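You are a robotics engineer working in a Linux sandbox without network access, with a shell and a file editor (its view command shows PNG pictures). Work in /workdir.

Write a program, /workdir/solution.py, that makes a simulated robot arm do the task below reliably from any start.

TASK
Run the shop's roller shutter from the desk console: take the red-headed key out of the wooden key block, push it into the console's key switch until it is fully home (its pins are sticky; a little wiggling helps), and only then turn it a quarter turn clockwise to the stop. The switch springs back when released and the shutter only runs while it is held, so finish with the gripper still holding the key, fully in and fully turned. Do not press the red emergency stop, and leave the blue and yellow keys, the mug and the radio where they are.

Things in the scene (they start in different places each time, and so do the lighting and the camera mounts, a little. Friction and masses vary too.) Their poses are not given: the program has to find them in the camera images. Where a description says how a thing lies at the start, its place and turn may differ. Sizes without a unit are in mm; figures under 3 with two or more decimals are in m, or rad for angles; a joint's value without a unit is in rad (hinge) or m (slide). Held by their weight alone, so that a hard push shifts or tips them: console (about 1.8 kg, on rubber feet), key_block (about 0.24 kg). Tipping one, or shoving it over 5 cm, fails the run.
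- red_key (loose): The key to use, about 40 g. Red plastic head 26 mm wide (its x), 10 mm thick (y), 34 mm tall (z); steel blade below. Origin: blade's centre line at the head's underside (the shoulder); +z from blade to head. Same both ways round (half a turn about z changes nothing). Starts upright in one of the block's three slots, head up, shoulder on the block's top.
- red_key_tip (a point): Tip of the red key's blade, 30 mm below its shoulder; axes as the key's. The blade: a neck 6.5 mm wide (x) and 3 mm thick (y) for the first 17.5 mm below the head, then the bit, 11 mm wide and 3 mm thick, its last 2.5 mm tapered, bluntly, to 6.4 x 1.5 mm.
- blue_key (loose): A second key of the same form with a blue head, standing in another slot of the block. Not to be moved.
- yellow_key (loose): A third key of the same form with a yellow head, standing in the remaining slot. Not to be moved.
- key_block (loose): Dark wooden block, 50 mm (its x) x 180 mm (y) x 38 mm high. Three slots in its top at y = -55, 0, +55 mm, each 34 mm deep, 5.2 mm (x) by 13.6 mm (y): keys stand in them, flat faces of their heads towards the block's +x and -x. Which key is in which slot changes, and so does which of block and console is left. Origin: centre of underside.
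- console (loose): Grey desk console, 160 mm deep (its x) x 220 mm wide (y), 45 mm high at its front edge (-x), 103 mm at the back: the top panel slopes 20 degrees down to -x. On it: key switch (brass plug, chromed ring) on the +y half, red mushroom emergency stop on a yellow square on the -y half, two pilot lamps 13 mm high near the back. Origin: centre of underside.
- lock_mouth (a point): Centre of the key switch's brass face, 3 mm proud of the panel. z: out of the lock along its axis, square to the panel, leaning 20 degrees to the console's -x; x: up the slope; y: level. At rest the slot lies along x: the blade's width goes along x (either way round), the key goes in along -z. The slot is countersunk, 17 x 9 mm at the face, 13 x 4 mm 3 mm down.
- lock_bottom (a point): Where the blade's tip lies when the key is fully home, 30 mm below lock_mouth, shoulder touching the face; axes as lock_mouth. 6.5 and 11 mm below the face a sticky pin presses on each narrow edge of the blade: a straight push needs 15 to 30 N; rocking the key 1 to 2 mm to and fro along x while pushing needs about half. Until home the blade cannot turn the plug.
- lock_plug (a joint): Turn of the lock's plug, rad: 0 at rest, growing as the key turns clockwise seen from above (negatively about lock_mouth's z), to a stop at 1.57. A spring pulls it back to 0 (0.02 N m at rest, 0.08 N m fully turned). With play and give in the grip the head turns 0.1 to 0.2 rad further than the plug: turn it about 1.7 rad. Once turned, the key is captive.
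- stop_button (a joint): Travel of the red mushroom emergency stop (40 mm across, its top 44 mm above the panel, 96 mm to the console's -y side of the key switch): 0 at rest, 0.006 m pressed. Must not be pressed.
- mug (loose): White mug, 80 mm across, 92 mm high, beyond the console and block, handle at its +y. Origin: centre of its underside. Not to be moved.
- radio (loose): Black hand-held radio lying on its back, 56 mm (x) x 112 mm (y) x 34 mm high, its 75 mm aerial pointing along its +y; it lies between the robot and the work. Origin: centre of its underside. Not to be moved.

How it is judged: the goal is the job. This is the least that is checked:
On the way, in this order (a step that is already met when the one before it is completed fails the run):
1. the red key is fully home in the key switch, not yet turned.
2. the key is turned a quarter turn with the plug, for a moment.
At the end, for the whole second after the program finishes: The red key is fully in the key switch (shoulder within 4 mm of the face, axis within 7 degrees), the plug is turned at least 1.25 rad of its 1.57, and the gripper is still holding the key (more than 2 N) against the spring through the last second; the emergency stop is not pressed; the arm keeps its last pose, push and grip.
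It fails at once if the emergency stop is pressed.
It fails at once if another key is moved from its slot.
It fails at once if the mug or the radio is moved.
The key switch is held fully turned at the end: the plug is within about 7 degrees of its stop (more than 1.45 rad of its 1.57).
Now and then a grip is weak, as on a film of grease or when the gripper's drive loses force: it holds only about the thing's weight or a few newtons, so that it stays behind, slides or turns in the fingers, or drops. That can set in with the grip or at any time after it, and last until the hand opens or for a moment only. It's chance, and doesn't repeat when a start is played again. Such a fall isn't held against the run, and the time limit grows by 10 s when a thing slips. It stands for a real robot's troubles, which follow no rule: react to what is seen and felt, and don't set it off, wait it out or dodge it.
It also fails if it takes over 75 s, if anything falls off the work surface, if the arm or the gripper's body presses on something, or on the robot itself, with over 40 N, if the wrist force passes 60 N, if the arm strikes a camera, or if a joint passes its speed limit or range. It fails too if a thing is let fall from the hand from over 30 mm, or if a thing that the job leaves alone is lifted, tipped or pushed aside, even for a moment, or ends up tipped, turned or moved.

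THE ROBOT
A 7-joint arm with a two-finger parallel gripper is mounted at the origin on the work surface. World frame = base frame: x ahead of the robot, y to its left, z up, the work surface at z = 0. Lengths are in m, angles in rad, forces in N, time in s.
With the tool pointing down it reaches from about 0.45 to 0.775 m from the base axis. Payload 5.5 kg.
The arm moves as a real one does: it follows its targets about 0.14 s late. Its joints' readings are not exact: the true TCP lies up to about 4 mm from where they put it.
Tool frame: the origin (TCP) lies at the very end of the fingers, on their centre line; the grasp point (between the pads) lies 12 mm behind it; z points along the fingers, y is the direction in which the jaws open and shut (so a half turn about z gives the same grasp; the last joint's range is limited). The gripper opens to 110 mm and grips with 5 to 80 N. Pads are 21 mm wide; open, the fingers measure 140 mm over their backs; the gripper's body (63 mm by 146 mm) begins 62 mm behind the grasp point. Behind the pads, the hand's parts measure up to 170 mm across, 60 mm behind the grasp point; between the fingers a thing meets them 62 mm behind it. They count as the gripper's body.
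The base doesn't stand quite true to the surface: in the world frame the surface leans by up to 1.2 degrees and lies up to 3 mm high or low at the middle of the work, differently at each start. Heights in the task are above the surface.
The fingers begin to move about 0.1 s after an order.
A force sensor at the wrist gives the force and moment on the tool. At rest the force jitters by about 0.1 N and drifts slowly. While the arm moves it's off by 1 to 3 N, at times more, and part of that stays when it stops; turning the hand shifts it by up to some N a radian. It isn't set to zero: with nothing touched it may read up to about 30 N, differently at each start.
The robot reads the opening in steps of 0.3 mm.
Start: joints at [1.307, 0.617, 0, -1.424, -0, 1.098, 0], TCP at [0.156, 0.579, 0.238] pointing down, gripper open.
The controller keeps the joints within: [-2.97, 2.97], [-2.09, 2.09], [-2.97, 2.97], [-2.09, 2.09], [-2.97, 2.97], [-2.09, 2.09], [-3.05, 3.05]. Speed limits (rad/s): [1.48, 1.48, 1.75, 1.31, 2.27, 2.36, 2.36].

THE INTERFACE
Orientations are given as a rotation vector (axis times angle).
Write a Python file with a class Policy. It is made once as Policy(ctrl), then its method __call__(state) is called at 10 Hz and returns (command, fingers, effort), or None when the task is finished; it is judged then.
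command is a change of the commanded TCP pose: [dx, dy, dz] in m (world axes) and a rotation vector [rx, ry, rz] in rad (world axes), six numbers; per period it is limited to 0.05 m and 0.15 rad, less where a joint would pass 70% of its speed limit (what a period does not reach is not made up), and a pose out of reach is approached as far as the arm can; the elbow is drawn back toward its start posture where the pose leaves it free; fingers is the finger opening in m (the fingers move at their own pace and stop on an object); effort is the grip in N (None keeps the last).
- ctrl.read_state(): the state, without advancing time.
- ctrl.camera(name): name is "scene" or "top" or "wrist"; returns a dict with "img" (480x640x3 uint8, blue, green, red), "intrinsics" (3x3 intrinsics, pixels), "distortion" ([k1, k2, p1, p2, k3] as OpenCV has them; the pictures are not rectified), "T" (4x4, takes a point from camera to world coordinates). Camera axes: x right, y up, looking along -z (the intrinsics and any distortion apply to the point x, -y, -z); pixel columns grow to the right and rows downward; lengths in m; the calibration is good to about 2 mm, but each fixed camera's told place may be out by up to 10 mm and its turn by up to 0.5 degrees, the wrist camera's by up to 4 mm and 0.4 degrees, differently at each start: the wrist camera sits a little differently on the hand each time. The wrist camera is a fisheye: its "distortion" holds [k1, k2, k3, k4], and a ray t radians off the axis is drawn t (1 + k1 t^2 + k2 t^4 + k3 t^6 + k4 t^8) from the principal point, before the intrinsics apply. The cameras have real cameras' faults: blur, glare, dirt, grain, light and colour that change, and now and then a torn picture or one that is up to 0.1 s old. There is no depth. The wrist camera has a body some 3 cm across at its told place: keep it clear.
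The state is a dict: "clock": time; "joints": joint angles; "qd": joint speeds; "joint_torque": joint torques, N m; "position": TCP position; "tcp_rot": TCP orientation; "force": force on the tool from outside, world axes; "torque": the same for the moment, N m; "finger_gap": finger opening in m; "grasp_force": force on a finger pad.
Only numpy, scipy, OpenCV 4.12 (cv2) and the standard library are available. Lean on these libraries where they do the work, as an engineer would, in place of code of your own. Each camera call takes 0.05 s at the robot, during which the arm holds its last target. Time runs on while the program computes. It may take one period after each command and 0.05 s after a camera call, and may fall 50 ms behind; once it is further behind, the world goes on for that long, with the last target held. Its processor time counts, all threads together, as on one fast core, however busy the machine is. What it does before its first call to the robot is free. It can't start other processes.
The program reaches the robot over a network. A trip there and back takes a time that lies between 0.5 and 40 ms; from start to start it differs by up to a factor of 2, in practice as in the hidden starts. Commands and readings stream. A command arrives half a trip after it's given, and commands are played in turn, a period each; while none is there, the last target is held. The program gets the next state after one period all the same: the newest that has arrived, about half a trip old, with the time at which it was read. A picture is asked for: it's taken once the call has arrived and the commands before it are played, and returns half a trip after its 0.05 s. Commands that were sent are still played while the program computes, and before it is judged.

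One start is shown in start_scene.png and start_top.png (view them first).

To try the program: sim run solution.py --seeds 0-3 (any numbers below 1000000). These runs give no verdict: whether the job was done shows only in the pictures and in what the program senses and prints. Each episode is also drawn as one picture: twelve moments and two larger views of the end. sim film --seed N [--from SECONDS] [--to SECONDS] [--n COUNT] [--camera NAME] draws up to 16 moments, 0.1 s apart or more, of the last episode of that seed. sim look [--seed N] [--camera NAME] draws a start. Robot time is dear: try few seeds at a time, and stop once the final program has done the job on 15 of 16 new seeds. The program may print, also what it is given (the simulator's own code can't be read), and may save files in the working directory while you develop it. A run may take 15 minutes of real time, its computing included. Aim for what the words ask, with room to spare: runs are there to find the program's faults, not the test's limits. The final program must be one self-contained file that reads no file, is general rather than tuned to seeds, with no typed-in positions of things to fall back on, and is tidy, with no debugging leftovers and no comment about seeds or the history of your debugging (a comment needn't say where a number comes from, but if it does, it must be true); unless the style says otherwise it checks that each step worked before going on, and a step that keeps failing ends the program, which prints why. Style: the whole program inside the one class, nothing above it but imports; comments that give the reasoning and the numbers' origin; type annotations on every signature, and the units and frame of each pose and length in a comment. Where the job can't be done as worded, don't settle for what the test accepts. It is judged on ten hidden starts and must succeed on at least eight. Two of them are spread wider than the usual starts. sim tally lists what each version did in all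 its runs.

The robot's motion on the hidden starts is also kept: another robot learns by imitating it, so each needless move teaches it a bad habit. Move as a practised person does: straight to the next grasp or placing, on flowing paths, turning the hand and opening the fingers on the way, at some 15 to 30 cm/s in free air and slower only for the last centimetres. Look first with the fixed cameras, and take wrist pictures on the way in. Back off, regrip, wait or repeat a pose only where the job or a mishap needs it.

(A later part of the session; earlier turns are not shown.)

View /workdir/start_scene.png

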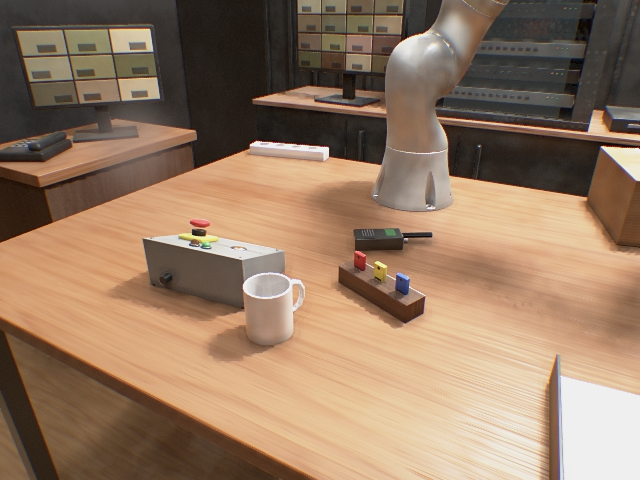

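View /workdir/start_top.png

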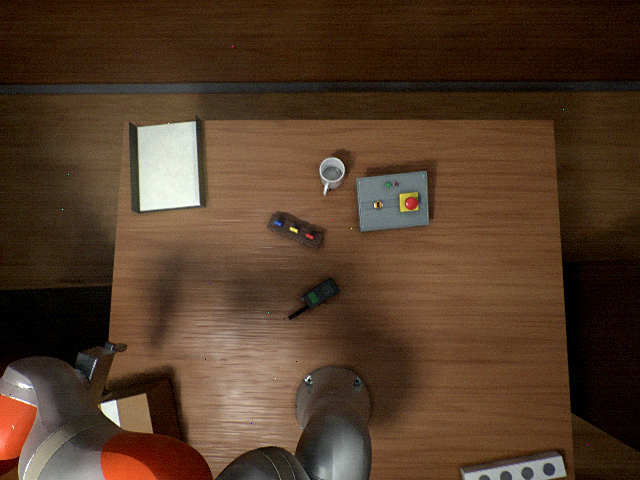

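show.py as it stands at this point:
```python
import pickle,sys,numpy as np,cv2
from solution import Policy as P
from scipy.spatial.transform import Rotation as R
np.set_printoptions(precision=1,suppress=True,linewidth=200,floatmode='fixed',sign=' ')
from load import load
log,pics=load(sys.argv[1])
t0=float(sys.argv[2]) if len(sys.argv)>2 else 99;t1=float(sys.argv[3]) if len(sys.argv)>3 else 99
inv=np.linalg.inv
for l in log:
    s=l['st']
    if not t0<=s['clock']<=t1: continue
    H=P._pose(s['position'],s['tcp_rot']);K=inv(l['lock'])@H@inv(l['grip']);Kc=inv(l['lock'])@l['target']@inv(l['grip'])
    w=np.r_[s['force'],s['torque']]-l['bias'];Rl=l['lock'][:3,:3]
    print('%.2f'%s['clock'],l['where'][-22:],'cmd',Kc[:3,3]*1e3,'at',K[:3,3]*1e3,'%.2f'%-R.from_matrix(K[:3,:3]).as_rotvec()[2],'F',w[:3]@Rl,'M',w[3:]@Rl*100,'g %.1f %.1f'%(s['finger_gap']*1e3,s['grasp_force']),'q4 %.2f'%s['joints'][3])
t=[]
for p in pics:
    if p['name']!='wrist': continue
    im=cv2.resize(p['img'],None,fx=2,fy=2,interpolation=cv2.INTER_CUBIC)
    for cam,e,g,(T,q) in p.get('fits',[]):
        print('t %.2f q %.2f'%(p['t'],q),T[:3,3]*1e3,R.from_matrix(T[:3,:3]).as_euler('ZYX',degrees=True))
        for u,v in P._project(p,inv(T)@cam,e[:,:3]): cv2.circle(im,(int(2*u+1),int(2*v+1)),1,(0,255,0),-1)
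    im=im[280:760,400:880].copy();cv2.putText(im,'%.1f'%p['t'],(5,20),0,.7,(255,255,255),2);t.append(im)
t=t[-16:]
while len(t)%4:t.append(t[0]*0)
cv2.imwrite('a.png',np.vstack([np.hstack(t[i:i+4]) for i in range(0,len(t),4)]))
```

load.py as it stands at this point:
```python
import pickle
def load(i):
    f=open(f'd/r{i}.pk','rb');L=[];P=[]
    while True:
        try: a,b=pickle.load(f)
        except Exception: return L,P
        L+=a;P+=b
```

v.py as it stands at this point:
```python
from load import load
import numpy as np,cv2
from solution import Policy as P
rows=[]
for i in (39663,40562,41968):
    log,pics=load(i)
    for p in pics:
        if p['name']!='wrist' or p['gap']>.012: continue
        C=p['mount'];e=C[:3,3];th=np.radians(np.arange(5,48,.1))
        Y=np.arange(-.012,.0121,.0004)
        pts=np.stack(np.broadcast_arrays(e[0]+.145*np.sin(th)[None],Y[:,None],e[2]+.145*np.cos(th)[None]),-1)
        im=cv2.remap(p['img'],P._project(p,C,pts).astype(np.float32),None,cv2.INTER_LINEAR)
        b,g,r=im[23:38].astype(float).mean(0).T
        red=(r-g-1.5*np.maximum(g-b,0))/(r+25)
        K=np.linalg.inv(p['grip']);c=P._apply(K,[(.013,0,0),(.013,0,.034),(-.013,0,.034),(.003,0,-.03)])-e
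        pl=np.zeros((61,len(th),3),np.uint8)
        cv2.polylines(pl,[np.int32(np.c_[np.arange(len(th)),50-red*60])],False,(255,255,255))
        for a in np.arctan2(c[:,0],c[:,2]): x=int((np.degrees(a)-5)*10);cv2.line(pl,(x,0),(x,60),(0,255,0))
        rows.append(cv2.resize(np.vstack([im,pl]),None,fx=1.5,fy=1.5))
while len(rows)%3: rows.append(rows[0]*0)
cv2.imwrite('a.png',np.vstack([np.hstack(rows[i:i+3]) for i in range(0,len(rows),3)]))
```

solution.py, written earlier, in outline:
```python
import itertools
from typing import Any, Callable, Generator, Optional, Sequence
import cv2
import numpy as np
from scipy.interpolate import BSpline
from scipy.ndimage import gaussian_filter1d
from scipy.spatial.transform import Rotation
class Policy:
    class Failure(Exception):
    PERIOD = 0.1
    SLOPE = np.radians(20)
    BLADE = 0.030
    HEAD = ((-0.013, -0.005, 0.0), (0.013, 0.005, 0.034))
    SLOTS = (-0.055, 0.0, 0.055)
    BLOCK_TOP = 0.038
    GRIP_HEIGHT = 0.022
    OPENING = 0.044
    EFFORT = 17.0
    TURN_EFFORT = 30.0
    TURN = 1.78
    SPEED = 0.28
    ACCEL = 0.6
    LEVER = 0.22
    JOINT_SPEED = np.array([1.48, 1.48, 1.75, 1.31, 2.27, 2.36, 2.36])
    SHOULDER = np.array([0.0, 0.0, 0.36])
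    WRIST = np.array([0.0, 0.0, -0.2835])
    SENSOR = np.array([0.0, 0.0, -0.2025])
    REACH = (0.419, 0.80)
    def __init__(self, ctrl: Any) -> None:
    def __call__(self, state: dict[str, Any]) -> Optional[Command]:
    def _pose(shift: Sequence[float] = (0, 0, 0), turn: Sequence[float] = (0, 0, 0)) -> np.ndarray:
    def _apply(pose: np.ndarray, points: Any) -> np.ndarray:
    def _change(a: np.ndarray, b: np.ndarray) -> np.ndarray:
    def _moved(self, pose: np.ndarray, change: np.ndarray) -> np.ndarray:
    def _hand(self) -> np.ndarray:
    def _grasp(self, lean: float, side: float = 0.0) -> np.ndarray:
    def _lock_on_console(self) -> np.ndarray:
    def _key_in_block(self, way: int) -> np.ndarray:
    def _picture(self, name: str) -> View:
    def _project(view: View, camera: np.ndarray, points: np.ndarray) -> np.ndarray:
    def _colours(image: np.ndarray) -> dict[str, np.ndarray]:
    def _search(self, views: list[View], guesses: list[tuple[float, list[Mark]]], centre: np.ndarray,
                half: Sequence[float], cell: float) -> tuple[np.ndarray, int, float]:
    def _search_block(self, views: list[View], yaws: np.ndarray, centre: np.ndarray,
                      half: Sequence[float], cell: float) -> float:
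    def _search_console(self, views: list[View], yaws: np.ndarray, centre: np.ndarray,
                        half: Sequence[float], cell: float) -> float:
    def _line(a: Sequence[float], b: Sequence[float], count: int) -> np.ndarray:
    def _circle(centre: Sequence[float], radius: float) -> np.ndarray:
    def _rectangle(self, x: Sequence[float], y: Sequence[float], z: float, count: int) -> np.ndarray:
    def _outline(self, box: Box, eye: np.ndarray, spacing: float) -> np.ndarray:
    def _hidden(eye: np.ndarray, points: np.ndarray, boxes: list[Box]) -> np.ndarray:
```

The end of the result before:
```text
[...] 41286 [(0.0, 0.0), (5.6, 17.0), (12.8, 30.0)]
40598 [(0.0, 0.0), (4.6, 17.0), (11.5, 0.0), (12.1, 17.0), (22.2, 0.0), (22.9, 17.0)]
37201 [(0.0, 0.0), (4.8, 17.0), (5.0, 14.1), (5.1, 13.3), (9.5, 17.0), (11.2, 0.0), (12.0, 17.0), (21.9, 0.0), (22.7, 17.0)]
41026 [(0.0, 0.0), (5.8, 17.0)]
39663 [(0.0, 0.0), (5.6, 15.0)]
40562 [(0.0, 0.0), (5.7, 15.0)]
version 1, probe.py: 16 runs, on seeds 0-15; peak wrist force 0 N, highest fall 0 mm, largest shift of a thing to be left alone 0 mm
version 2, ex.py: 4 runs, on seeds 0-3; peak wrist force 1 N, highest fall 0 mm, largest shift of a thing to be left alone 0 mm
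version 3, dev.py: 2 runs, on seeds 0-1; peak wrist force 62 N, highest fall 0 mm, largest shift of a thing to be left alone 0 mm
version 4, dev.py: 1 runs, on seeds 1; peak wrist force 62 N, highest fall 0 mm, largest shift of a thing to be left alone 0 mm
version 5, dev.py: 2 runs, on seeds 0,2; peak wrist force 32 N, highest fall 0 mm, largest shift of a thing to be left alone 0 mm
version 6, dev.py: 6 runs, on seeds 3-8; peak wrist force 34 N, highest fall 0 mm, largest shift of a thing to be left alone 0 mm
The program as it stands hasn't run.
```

```bash
cd /workdir; for i in 40461 43163 41286; do python3 show.py $i 0 30 | grep -E "_twist|_hold"|tail -26 | awk 'NR>12||NR%3==1'| cut -c1-150;echo; done; python3 show.py 37201 >/dev/null
```

View /workdir/a.png

```text
4.34 _fetch/_close/_hold cmd [-92.4 235.4   3.2] at [-92.0 235.4   4.4] 0.28 F [ 5.1 -0.9 -2.4] M [ 0.4 -6.5  5.1] g 43.9 0.0 q4 -1.94
11.02 _twist cmd [-0.3 -0.4 -1.1] at [-0.1 -0.4 -0.9] 0.00 F [-2.5  0.6 21.9] M [ 23.9  47.5   0.8] g 9.9 30.0 q4 -1.97
11.32 _twist cmd [-0.4 -0.3 -0.8] at [-0.1 -0.4 -0.9] 0.12 F [-1.5  0.0 19.0] M [ 8.1  9.7  3.2] g 9.9 30.0 q4 -1.97
11.62 _twist cmd [-0.3 -0.3 -0.7] at [-0.0 -0.4 -0.6] 0.43 F [ 1.6 -0.0 10.0] M [  8.8 -32.6   2.2] g 9.9 30.0 q4 -1.97
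11.92 _twist cmd [-0.2 -0.3 -0.6] at [-0.0 -0.4 -0.6] 0.76 F [ 3.3  0.7  7.9] M [ 30.6 -57.9   2.9] g 9.9 30.0 q4 -1.97
12.02 _twist cmd [-0.2 -0.3 -0.6] at [-0.0 -0.3 -0.5] 0.87 F [ 3.2  0.6  6.9] M [ 37.1 -71.3   2.5] g 9.9 30.0 q4 -1.97
12.12 _twist cmd [-0.1 -0.3 -0.6] at [ 0.1 -0.3 -0.5] 0.98 F [ 3.4  1.3  8.0] M [ 38.1 -72.9   2.5] g 9.9 30.0 q4 -1.97
12.22 _twist cmd [-0.1 -0.3 -0.6] at [ 0.1 -0.3 -0.5] 1.09 F [ 2.7  0.6  8.3] M [ 40.7 -76.2   2.6] g 9.9 30.0 q4 -1.97
12.32 _twist cmd [-0.1 -0.3 -0.6] at [ 0.1 -0.3 -0.5] 1.20 F [ 2.9  1.5  7.2] M [ 42.5 -80.3   3.2] g 9.9 30.0 q4 -1.97
12.42 _twist cmd [ 0.0 -0.2 -0.6] at [ 0.2 -0.3 -0.5] 1.31 F [ 3.8  1.6  6.5] M [ 45.8 -91.8   3.5] g 9.9 30.0 q4 -1.97
12.52 _twist cmd [ 0.1 -0.2 -0.5] at [ 0.3 -0.2 -0.4] 1.42 F [ 3.7  0.1  7.4] M [ 39.4 -92.2   3.9] g 9.9 30.0 q4 -1.97
12.62 _twist cmd [ 0.1 -0.2 -0.5] at [ 0.4 -0.3 -0.4] 1.53 F [ 4.3  0.8  7.2] M [  37.0 -100.5    3.5] g 9.9 30.0 q4 -1.97
12.72 _twist cmd [ 0.2 -0.2 -0.5] at [ 0.4 -0.2 -0.4] 1.63 F [ 4.1  1.8  7.6] M [ 34.9 -98.7   3.4] g 9.9 30.0 q4 -1.97
12.82 _twist cmd [ 0.2 -0.2 -0.5] at [ 0.5 -0.2 -0.4] 1.70 F [ 2.8  0.2  7.3] M [ 26.1 -88.7   4.2] g 9.9 30.0 q4 -1.97
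12.92 _hold cmd [ 0.2 -0.2 -0.5] at [ 0.6 -0.3 -0.4] 1.75 F [ 3.7  0.3  6.5] M [ 14.8 -80.4   9.0] g 9.9 30.0 q4 -1.97
13.02 _hold cmd [ 0.2 -0.2 -0.5] at [ 0.6 -0.3 -0.4] 1.77 F [ 3.0 -0.4  6.0] M [  5.5 -79.5  12.6] g 9.9 30.0 q4 -1.97
13.12 _hold cmd [ 0.2 -0.2 -0.5] at [ 0.6 -0.3 -0.4] 1.78 F [ 2.5 -0.0  5.9] M [ 14.3 -76.5  13.2] g 9.9 30.0 q4 -1.97
13.22 _hold cmd [ 0.2 -0.2 -0.5] at [ 0.6 -0.3 -0.4] 1.78 F [ 2.5 -0.3  6.1] M [ 10.9 -75.9  12.9] g 9.9 30.0 q4 -1.97

5.71 _fetch/_close/_hold cmd [  92.2 -511.1  -59.3] at [  92.9 -511.0  -57.2] 0.42 F [-13.8  -4.8   0.3] M [-12.3  36.3  18.6] g 43.9 0.0 q4 -1.44
14.15 _twist cmd [-0.0 -0.0 -2.6] at [ 0.1  0.1 -2.3] 0.00 F [-1.2 -1.4 12.5] M [-31.2  21.7   1.2] g 9.9 30.0 q4 -1.58
14.45 _twist cmd [-0.0 -0.0 -2.5] at [ 0.2  0.3 -2.3] 0.13 F [  1.4   0.0  12.5] M [ 26.1 -12.6   1.7] g 9.9 30.0 q4 -1.58
14.75 _twist cmd [ 0.0  0.0 -2.4] at [ 0.2  0.3 -2.2] 0.44 F [ 1.0  1.3  9.7] M [ 27.8 -17.5  -2.8] g 9.9 30.0 q4 -1.58
15.05 _twist cmd [ 0.0  0.1 -2.3] at [ 0.2  0.3 -2.2] 0.77 F [ 0.3  0.9  9.3] M [15.3 -5.5 -6.9] g 9.9 30.0 q4 -1.58
15.15 _twist cmd [ 0.0  0.1 -2.3] at [ 0.2  0.3 -2.2] 0.88 F [ 0.1  1.3  8.2] M [12.1 -0.6 -7.6] g 9.9 30.0 q4 -1.58
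15.25 _twist cmd [ 0.1  0.1 -2.3] at [ 0.1  0.3 -2.2] 0.99 F [ 1.2  0.2  9.6] M [ 9.5  2.3 -9.6] g 9.9 30.0 q4 -1.58
15.35 _twist cmd [ 0.1  0.1 -2.2] at [ 0.2  0.3 -2.1] 1.10 F [ 0.7 -0.3  8.3] M [  7.2   7.6 -10.3] g 9.9 30.0 q4 -1.58
15.45 _twist cmd [ 0.1  0.1 -2.2] at [ 0.1  0.2 -2.2] 1.21 F [-0.0  0.9  9.7] M [  6.4  13.5 -11.9] g 9.9 30.0 q4 -1.58
15.55 _twist cmd [ 0.1  0.1 -2.2] at [ 0.1  0.2 -2.1] 1.32 F [-0.3  0.1  8.4] M [  5.7  19.1 -12.4] g 9.9 30.0 q4 -1.58
15.65 _twist cmd [ 0.0  0.1 -2.2] at [ 0.0  0.2 -2.1] 1.43 F [-0.5  0.8  8.4] M [  5.1  25.4 -12.1] g 9.9 30.0 q4 -1.58
15.75 _twist cmd [ 0.0  0.1 -2.1] at [ 0.1  0.3 -2.0] 1.54 F [-1.4 -0.3  8.4] M [  4.0  29.4 -13.4] g 9.9 30.0 q4 -1.58
15.85 _twist cmd [ 0.0  0.1 -2.1] at [ 0.0  0.3 -2.0] 1.64 F [-0.6 -0.1  8.3] M [  2.2  31.2 -13.6] g 9.9 30.0 q4 -1.58
15.95 _twist cmd [ 0.0  0.1 -2.1] at [-0.0  0.3 -2.1] 1.70 F [-0.7  0.1  6.7] M [  3.3  32.4 -13.8] g 9.9 30.0 q4 -1.58
16.05 _hold cmd [ 0.0  0.1 -2.1] at [ 0.0  0.2 -2.1] 1.75 F [-0.5 -0.6  6.3] M [-6.2 14.5 -8.9] g 9.9 30.0 q4 -1.58
16.15 _hold cmd [ 0.0  0.1 -2.1] at [ 0.0  0.2 -2.0] 1.77 F [ 0.0  0.2  5.9] M [ 2.9 18.3 -5.2] g 9.9 30.0 q4 -1.58
16.25 _hold cmd [ 0.0  0.1 -2.1] at [-0.0  0.2 -2.0] 1.78 F [-0.2 -0.2  5.7] M [-6.1 16.8 -6.5] g 9.9 30.0 q4 -1.58
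16.35 _hold cmd [ 0.0  0.1 -2.1] at [-0.0  0.2 -2.0] 1.78 F [-0.1 -0.3  5.4] M [-5.8 16.3 -5.0] g 9.9 30.0 q4 -1.58

5.39 _fetch/_close/_hold cmd [  65.7 -462.2  -48.2] at [  66.2 -462.1  -46.7] 0.42 F [-6.8 16.0  3.7] M [ 30.8  30.5 -58.5] g 43.9 0.0 q4 -1.56
12.82 _twist cmd [-0.1  0.1 -0.2] at [-0.0  0.1  0.0] 0.00 F [-1.3 -1.5 13.5] M [-40.4  29.8   2.0] g 9.9 30.0 q4 -1.79
13.12 _twist cmd [-0.1  0.1 -0.1] at [ 0.1  0.3  0.0] 0.14 F [  1.0   1.5  12.5] M [12.2 -0.8  7.2] g 9.9 30.0 q4 -1.79
13.43 _twist cmd [-0.1  0.1  0.0] at [ 0.1  0.4  0.1] 0.45 F [-0.7  1.3  9.8] M [25.2 -6.7 12.0] g 9.9 30.0 q4 -1.79
13.72 _twist cmd [-0.1  0.2  0.1] at [ 0.0  0.5  0.2] 0.78 F [ 0.7  1.4  7.8] M [ 28.7 -16.8  10.4] g 9.9 30.0 q4 -1.79
13.82 _twist cmd [-0.1  0.2  0.1] at [ 0.1  0.4  0.2] 0.89 F [ 1.4  1.0  8.1] M [ 26.5 -18.2   8.3] g 9.9 30.0 q4 -1.79
13.93 _twist cmd [-0.1  0.2  0.1] at [ 0.1  0.4  0.2] 1.00 F [-0.1  1.2  6.9] M [ 24.9 -18.6   5.7] g 9.9 30.0 q4 -1.79
14.03 _twist cmd [-0.1  0.3  0.1] at [ 0.1  0.5  0.3] 1.11 F [-0.1  1.4  6.7] M [ 25.9 -17.6   2.6] g 9.9 30.0 q4 -1.79
14.12 _twist cmd [-0.1  0.3  0.1] at [ 0.1  0.5  0.2] 1.22 F [ 0.1  1.6  7.7] M [ 24.3 -18.1  -1.6] g 9.9 30.0 q4 -1.79
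14.22 _twist cmd [-0.1  0.3  0.2] at [ 0.1  0.5  0.3] 1.33 F [ 0.1  0.7  7.1] M [ 21.7 -18.2  -5.3] g 9.9 30.0 q4 -1.79
14.32 _twist cmd [-0.1  0.3  0.2] at [ 0.1  0.6  0.3] 1.44 F [-0.3  2.5  7.2] M [ 21.0 -18.4 -10.1] g 9.9 30.0 q4 -1.79
14.43 _twist cmd [-0.1  0.3  0.2] at [ 0.1  0.5  0.3] 1.55 F [-0.7  1.6  7.0] M [ 14.6 -19.2 -16.7] g 9.9 30.0 q4 -1.79
14.53 _twist cmd [-0.1  0.4  0.2] at [ 0.1  0.6  0.3] 1.64 F [ 0.2  1.4  6.8] M [  8.2 -19.4 -21.3] g 9.9 30.0 q4 -1.79
14.62 _twist cmd [-0.1  0.4  0.2] at [ 0.1  0.6  0.3] 1.71 F [ 0.2  1.1  5.2] M [  4.2 -21.1 -24.4] g 9.9 30.0 q4 -1.79
14.72 _hold cmd [-0.1  0.4  0.2] at [ 0.2  0.5  0.3] 1.75 F [ 1.1  0.1  5.6] M [-18.2 -36.4 -21.1] g 9.9 30.0 q4 -1.79
14.82 _hold cmd [-0.1  0.4  0.2] at [ 0.2  0.5  0.3] 1.77 F [ 0.4 -0.1  5.2] M [-20.1 -30.5 -19.6] g 9.9 30.0 q4 -1.79
14.93 _hold cmd [-0.1  0.4  0.2] at [ 0.2  0.5  0.3] 1.78 F [ 0.5  0.0  5.1] M [-20.8 -30.4 -19.3] g 9.9 30.0 q4 -1.79
15.03 _hold cmd [-0.1  0.4  0.2] at [ 0.1  0.5  0.3] 1.78 F [ 0.6 -0.0  5.1] M [-21.9 -31.1 -18.3] g 9.9 30.0 q4 -1.79
```

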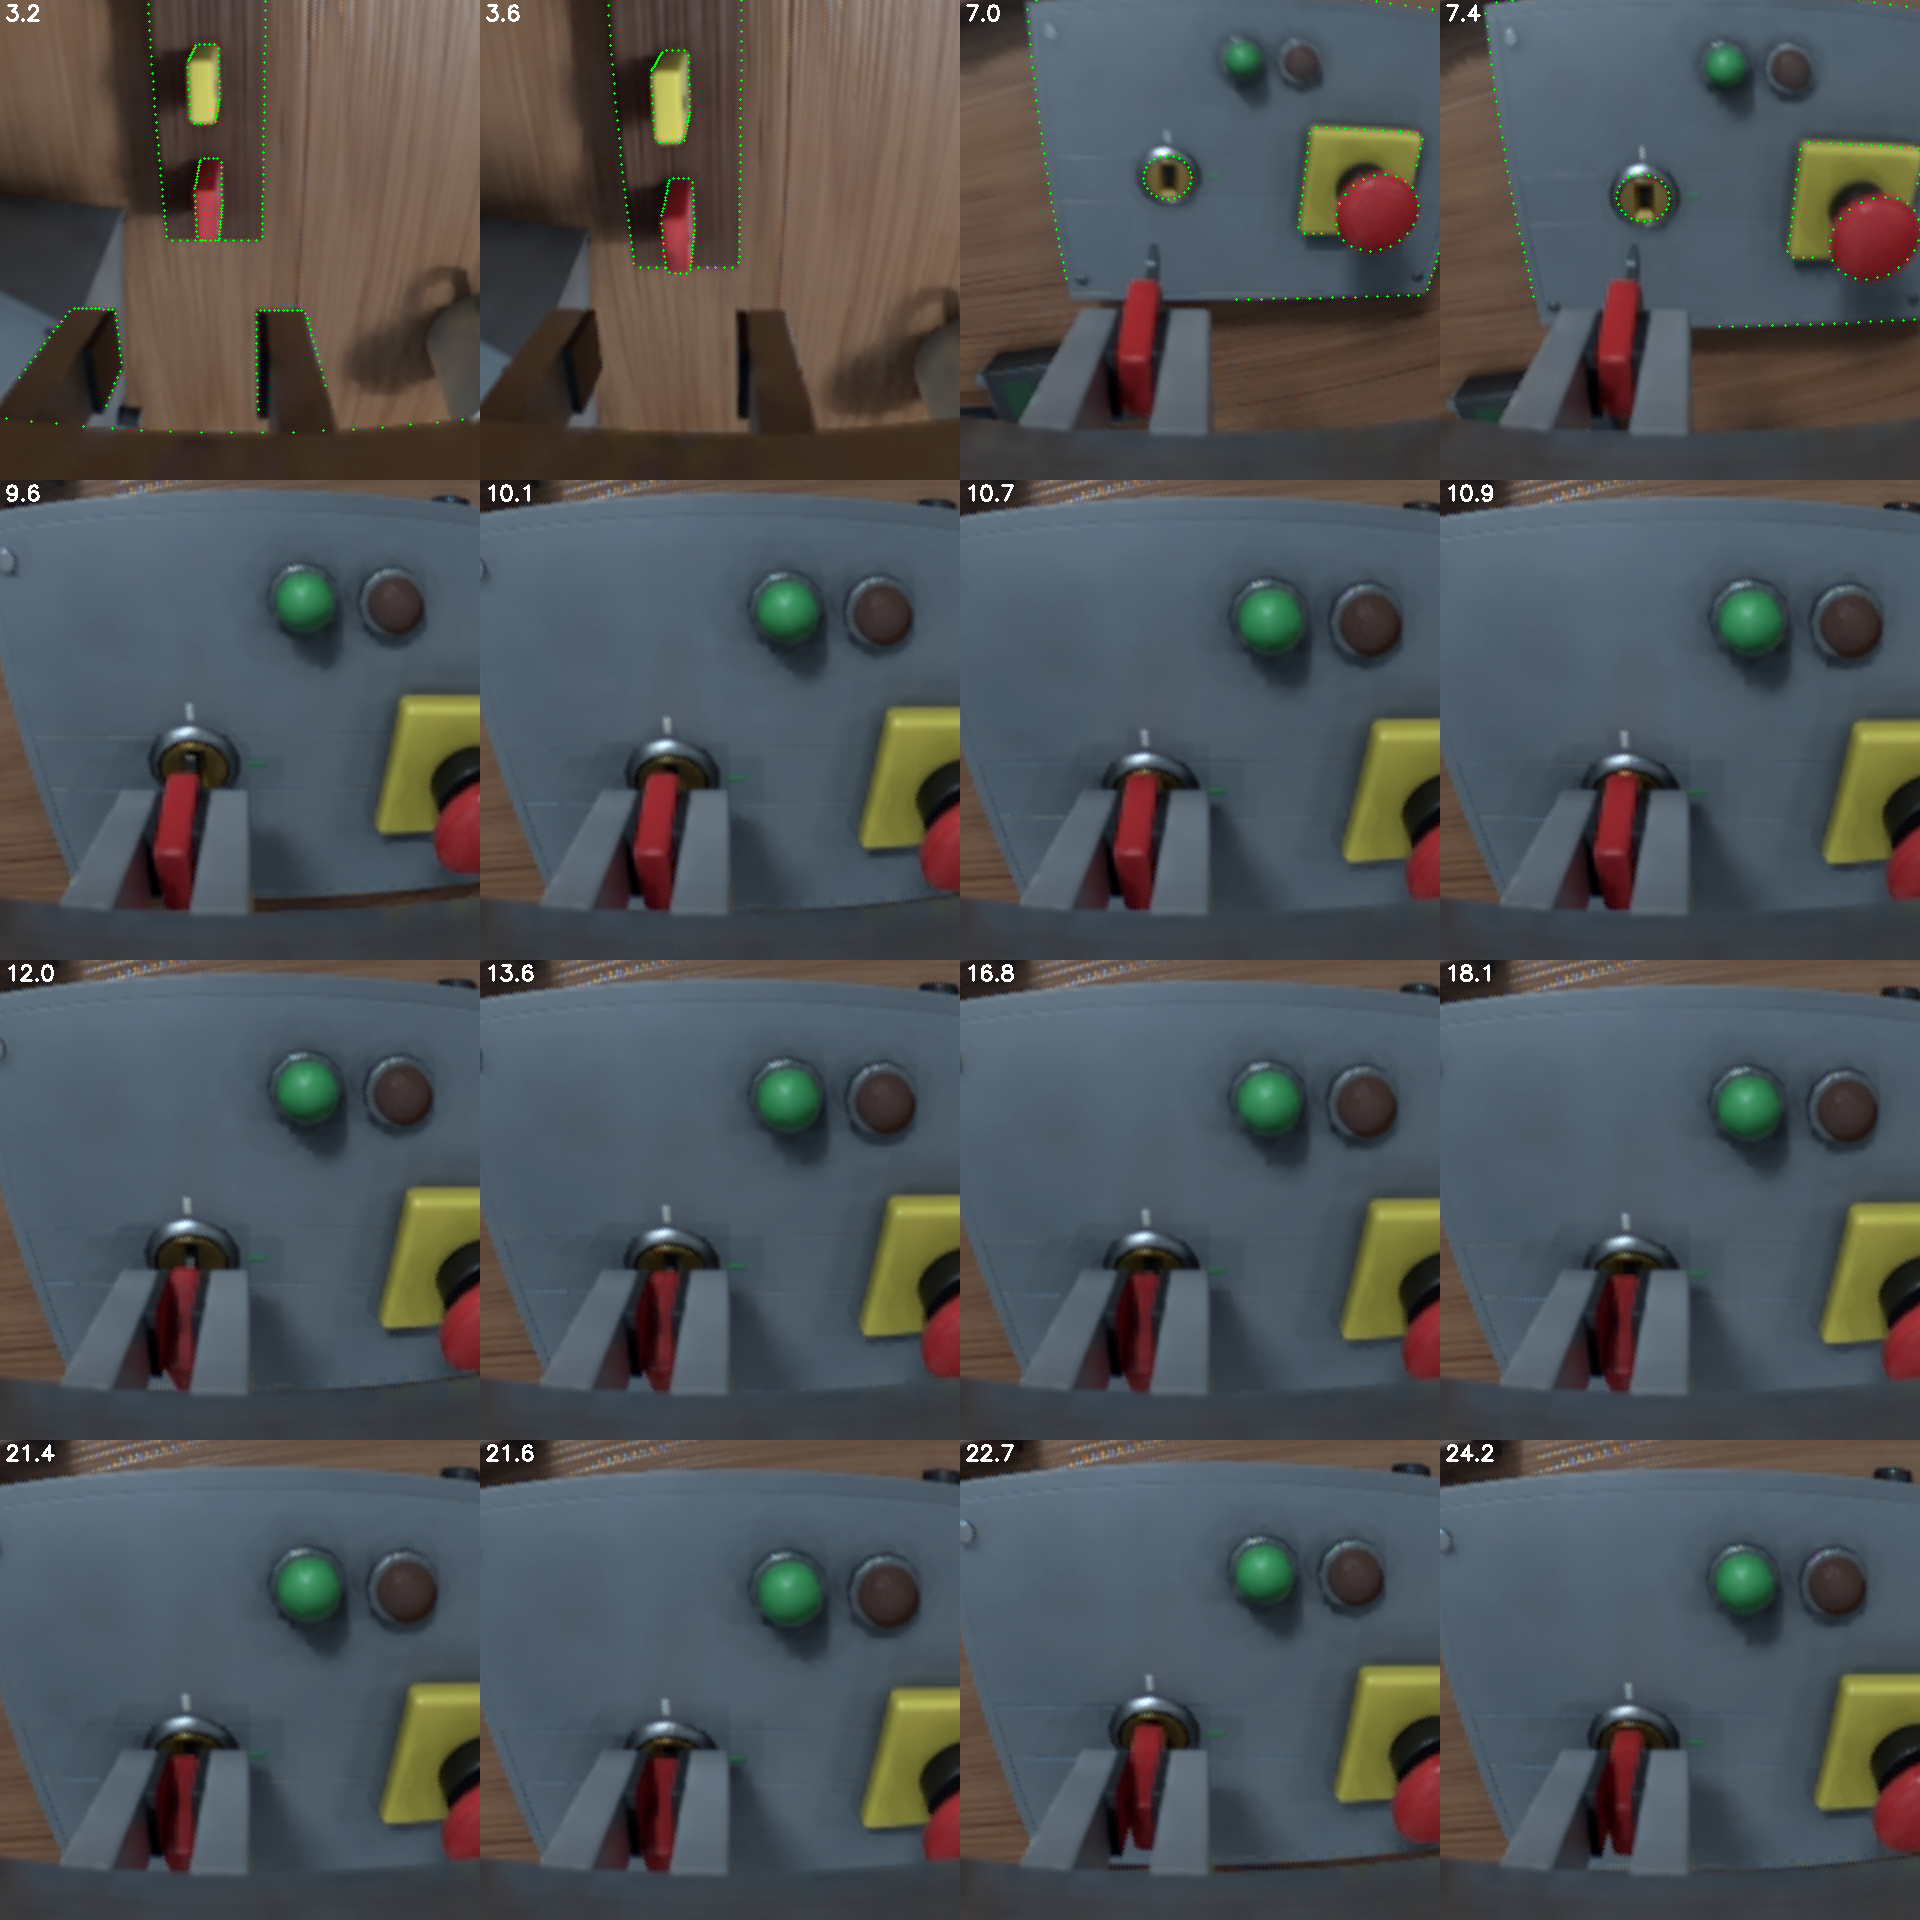

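```bash
cd /workdir; cat > v.py <<'E'
from load import load
import numpy as np,cv2,itertools
from solution import Policy as P
t=[]
for i,ts in ((37201,(7.4,10.9,12.0,13.6,22.7)),(40598,(7.5,11.2,12.1,13.6,22.9))):
    log,pics=load(i)
    for tt in ts:
        p=min([p for p in pics if p['name']=='wrist'],key=lambda p:abs(p['t']-tt))
        C=np.linalg.inv(log[-1]['lock'])@p['hand']@p['mount'];S=8
        im=cv2.resize(p['img'][265:365,270:318],None,fx=S,fy=S,interpolation=cv2.INTER_CUBIC);im=(255*(im/im.max())**.6).astype(np.uint8)
        for k,(deg,col) in enumerate(((0,(0,255,0)),(12,(255,255,0)),(24,(0,255,255)))):
            a=np.radians(deg);K=P._pose((-(.018+.013*np.sin(a))*np.tan(a),0,.013*np.sin(a)),(0,-a,0))
            for x,z in ((.0125,0.0005),(.0125,.0335),(-.0125,.0335)):
                uv=(P._project(p,C,P._apply(K,[(x,-.004,z),(x,.004,z)]))-[270,265]+.5)*S
                cv2.line(im,tuple(np.int32(uv[0])),tuple(np.int32(uv[1])),col,1)
        t.append(im)
cv2.imwrite('a.png',np.vstack([np.hstack(t[:5]),np.hstack(t[5:])]))
E
python3 v.py; sim film --seed 7 --from 10.8 --to 12.4 --n 8 --camera scene
```

View /workdir/a.png

```text
picture: /workdir/pics/part_0_7.png
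```

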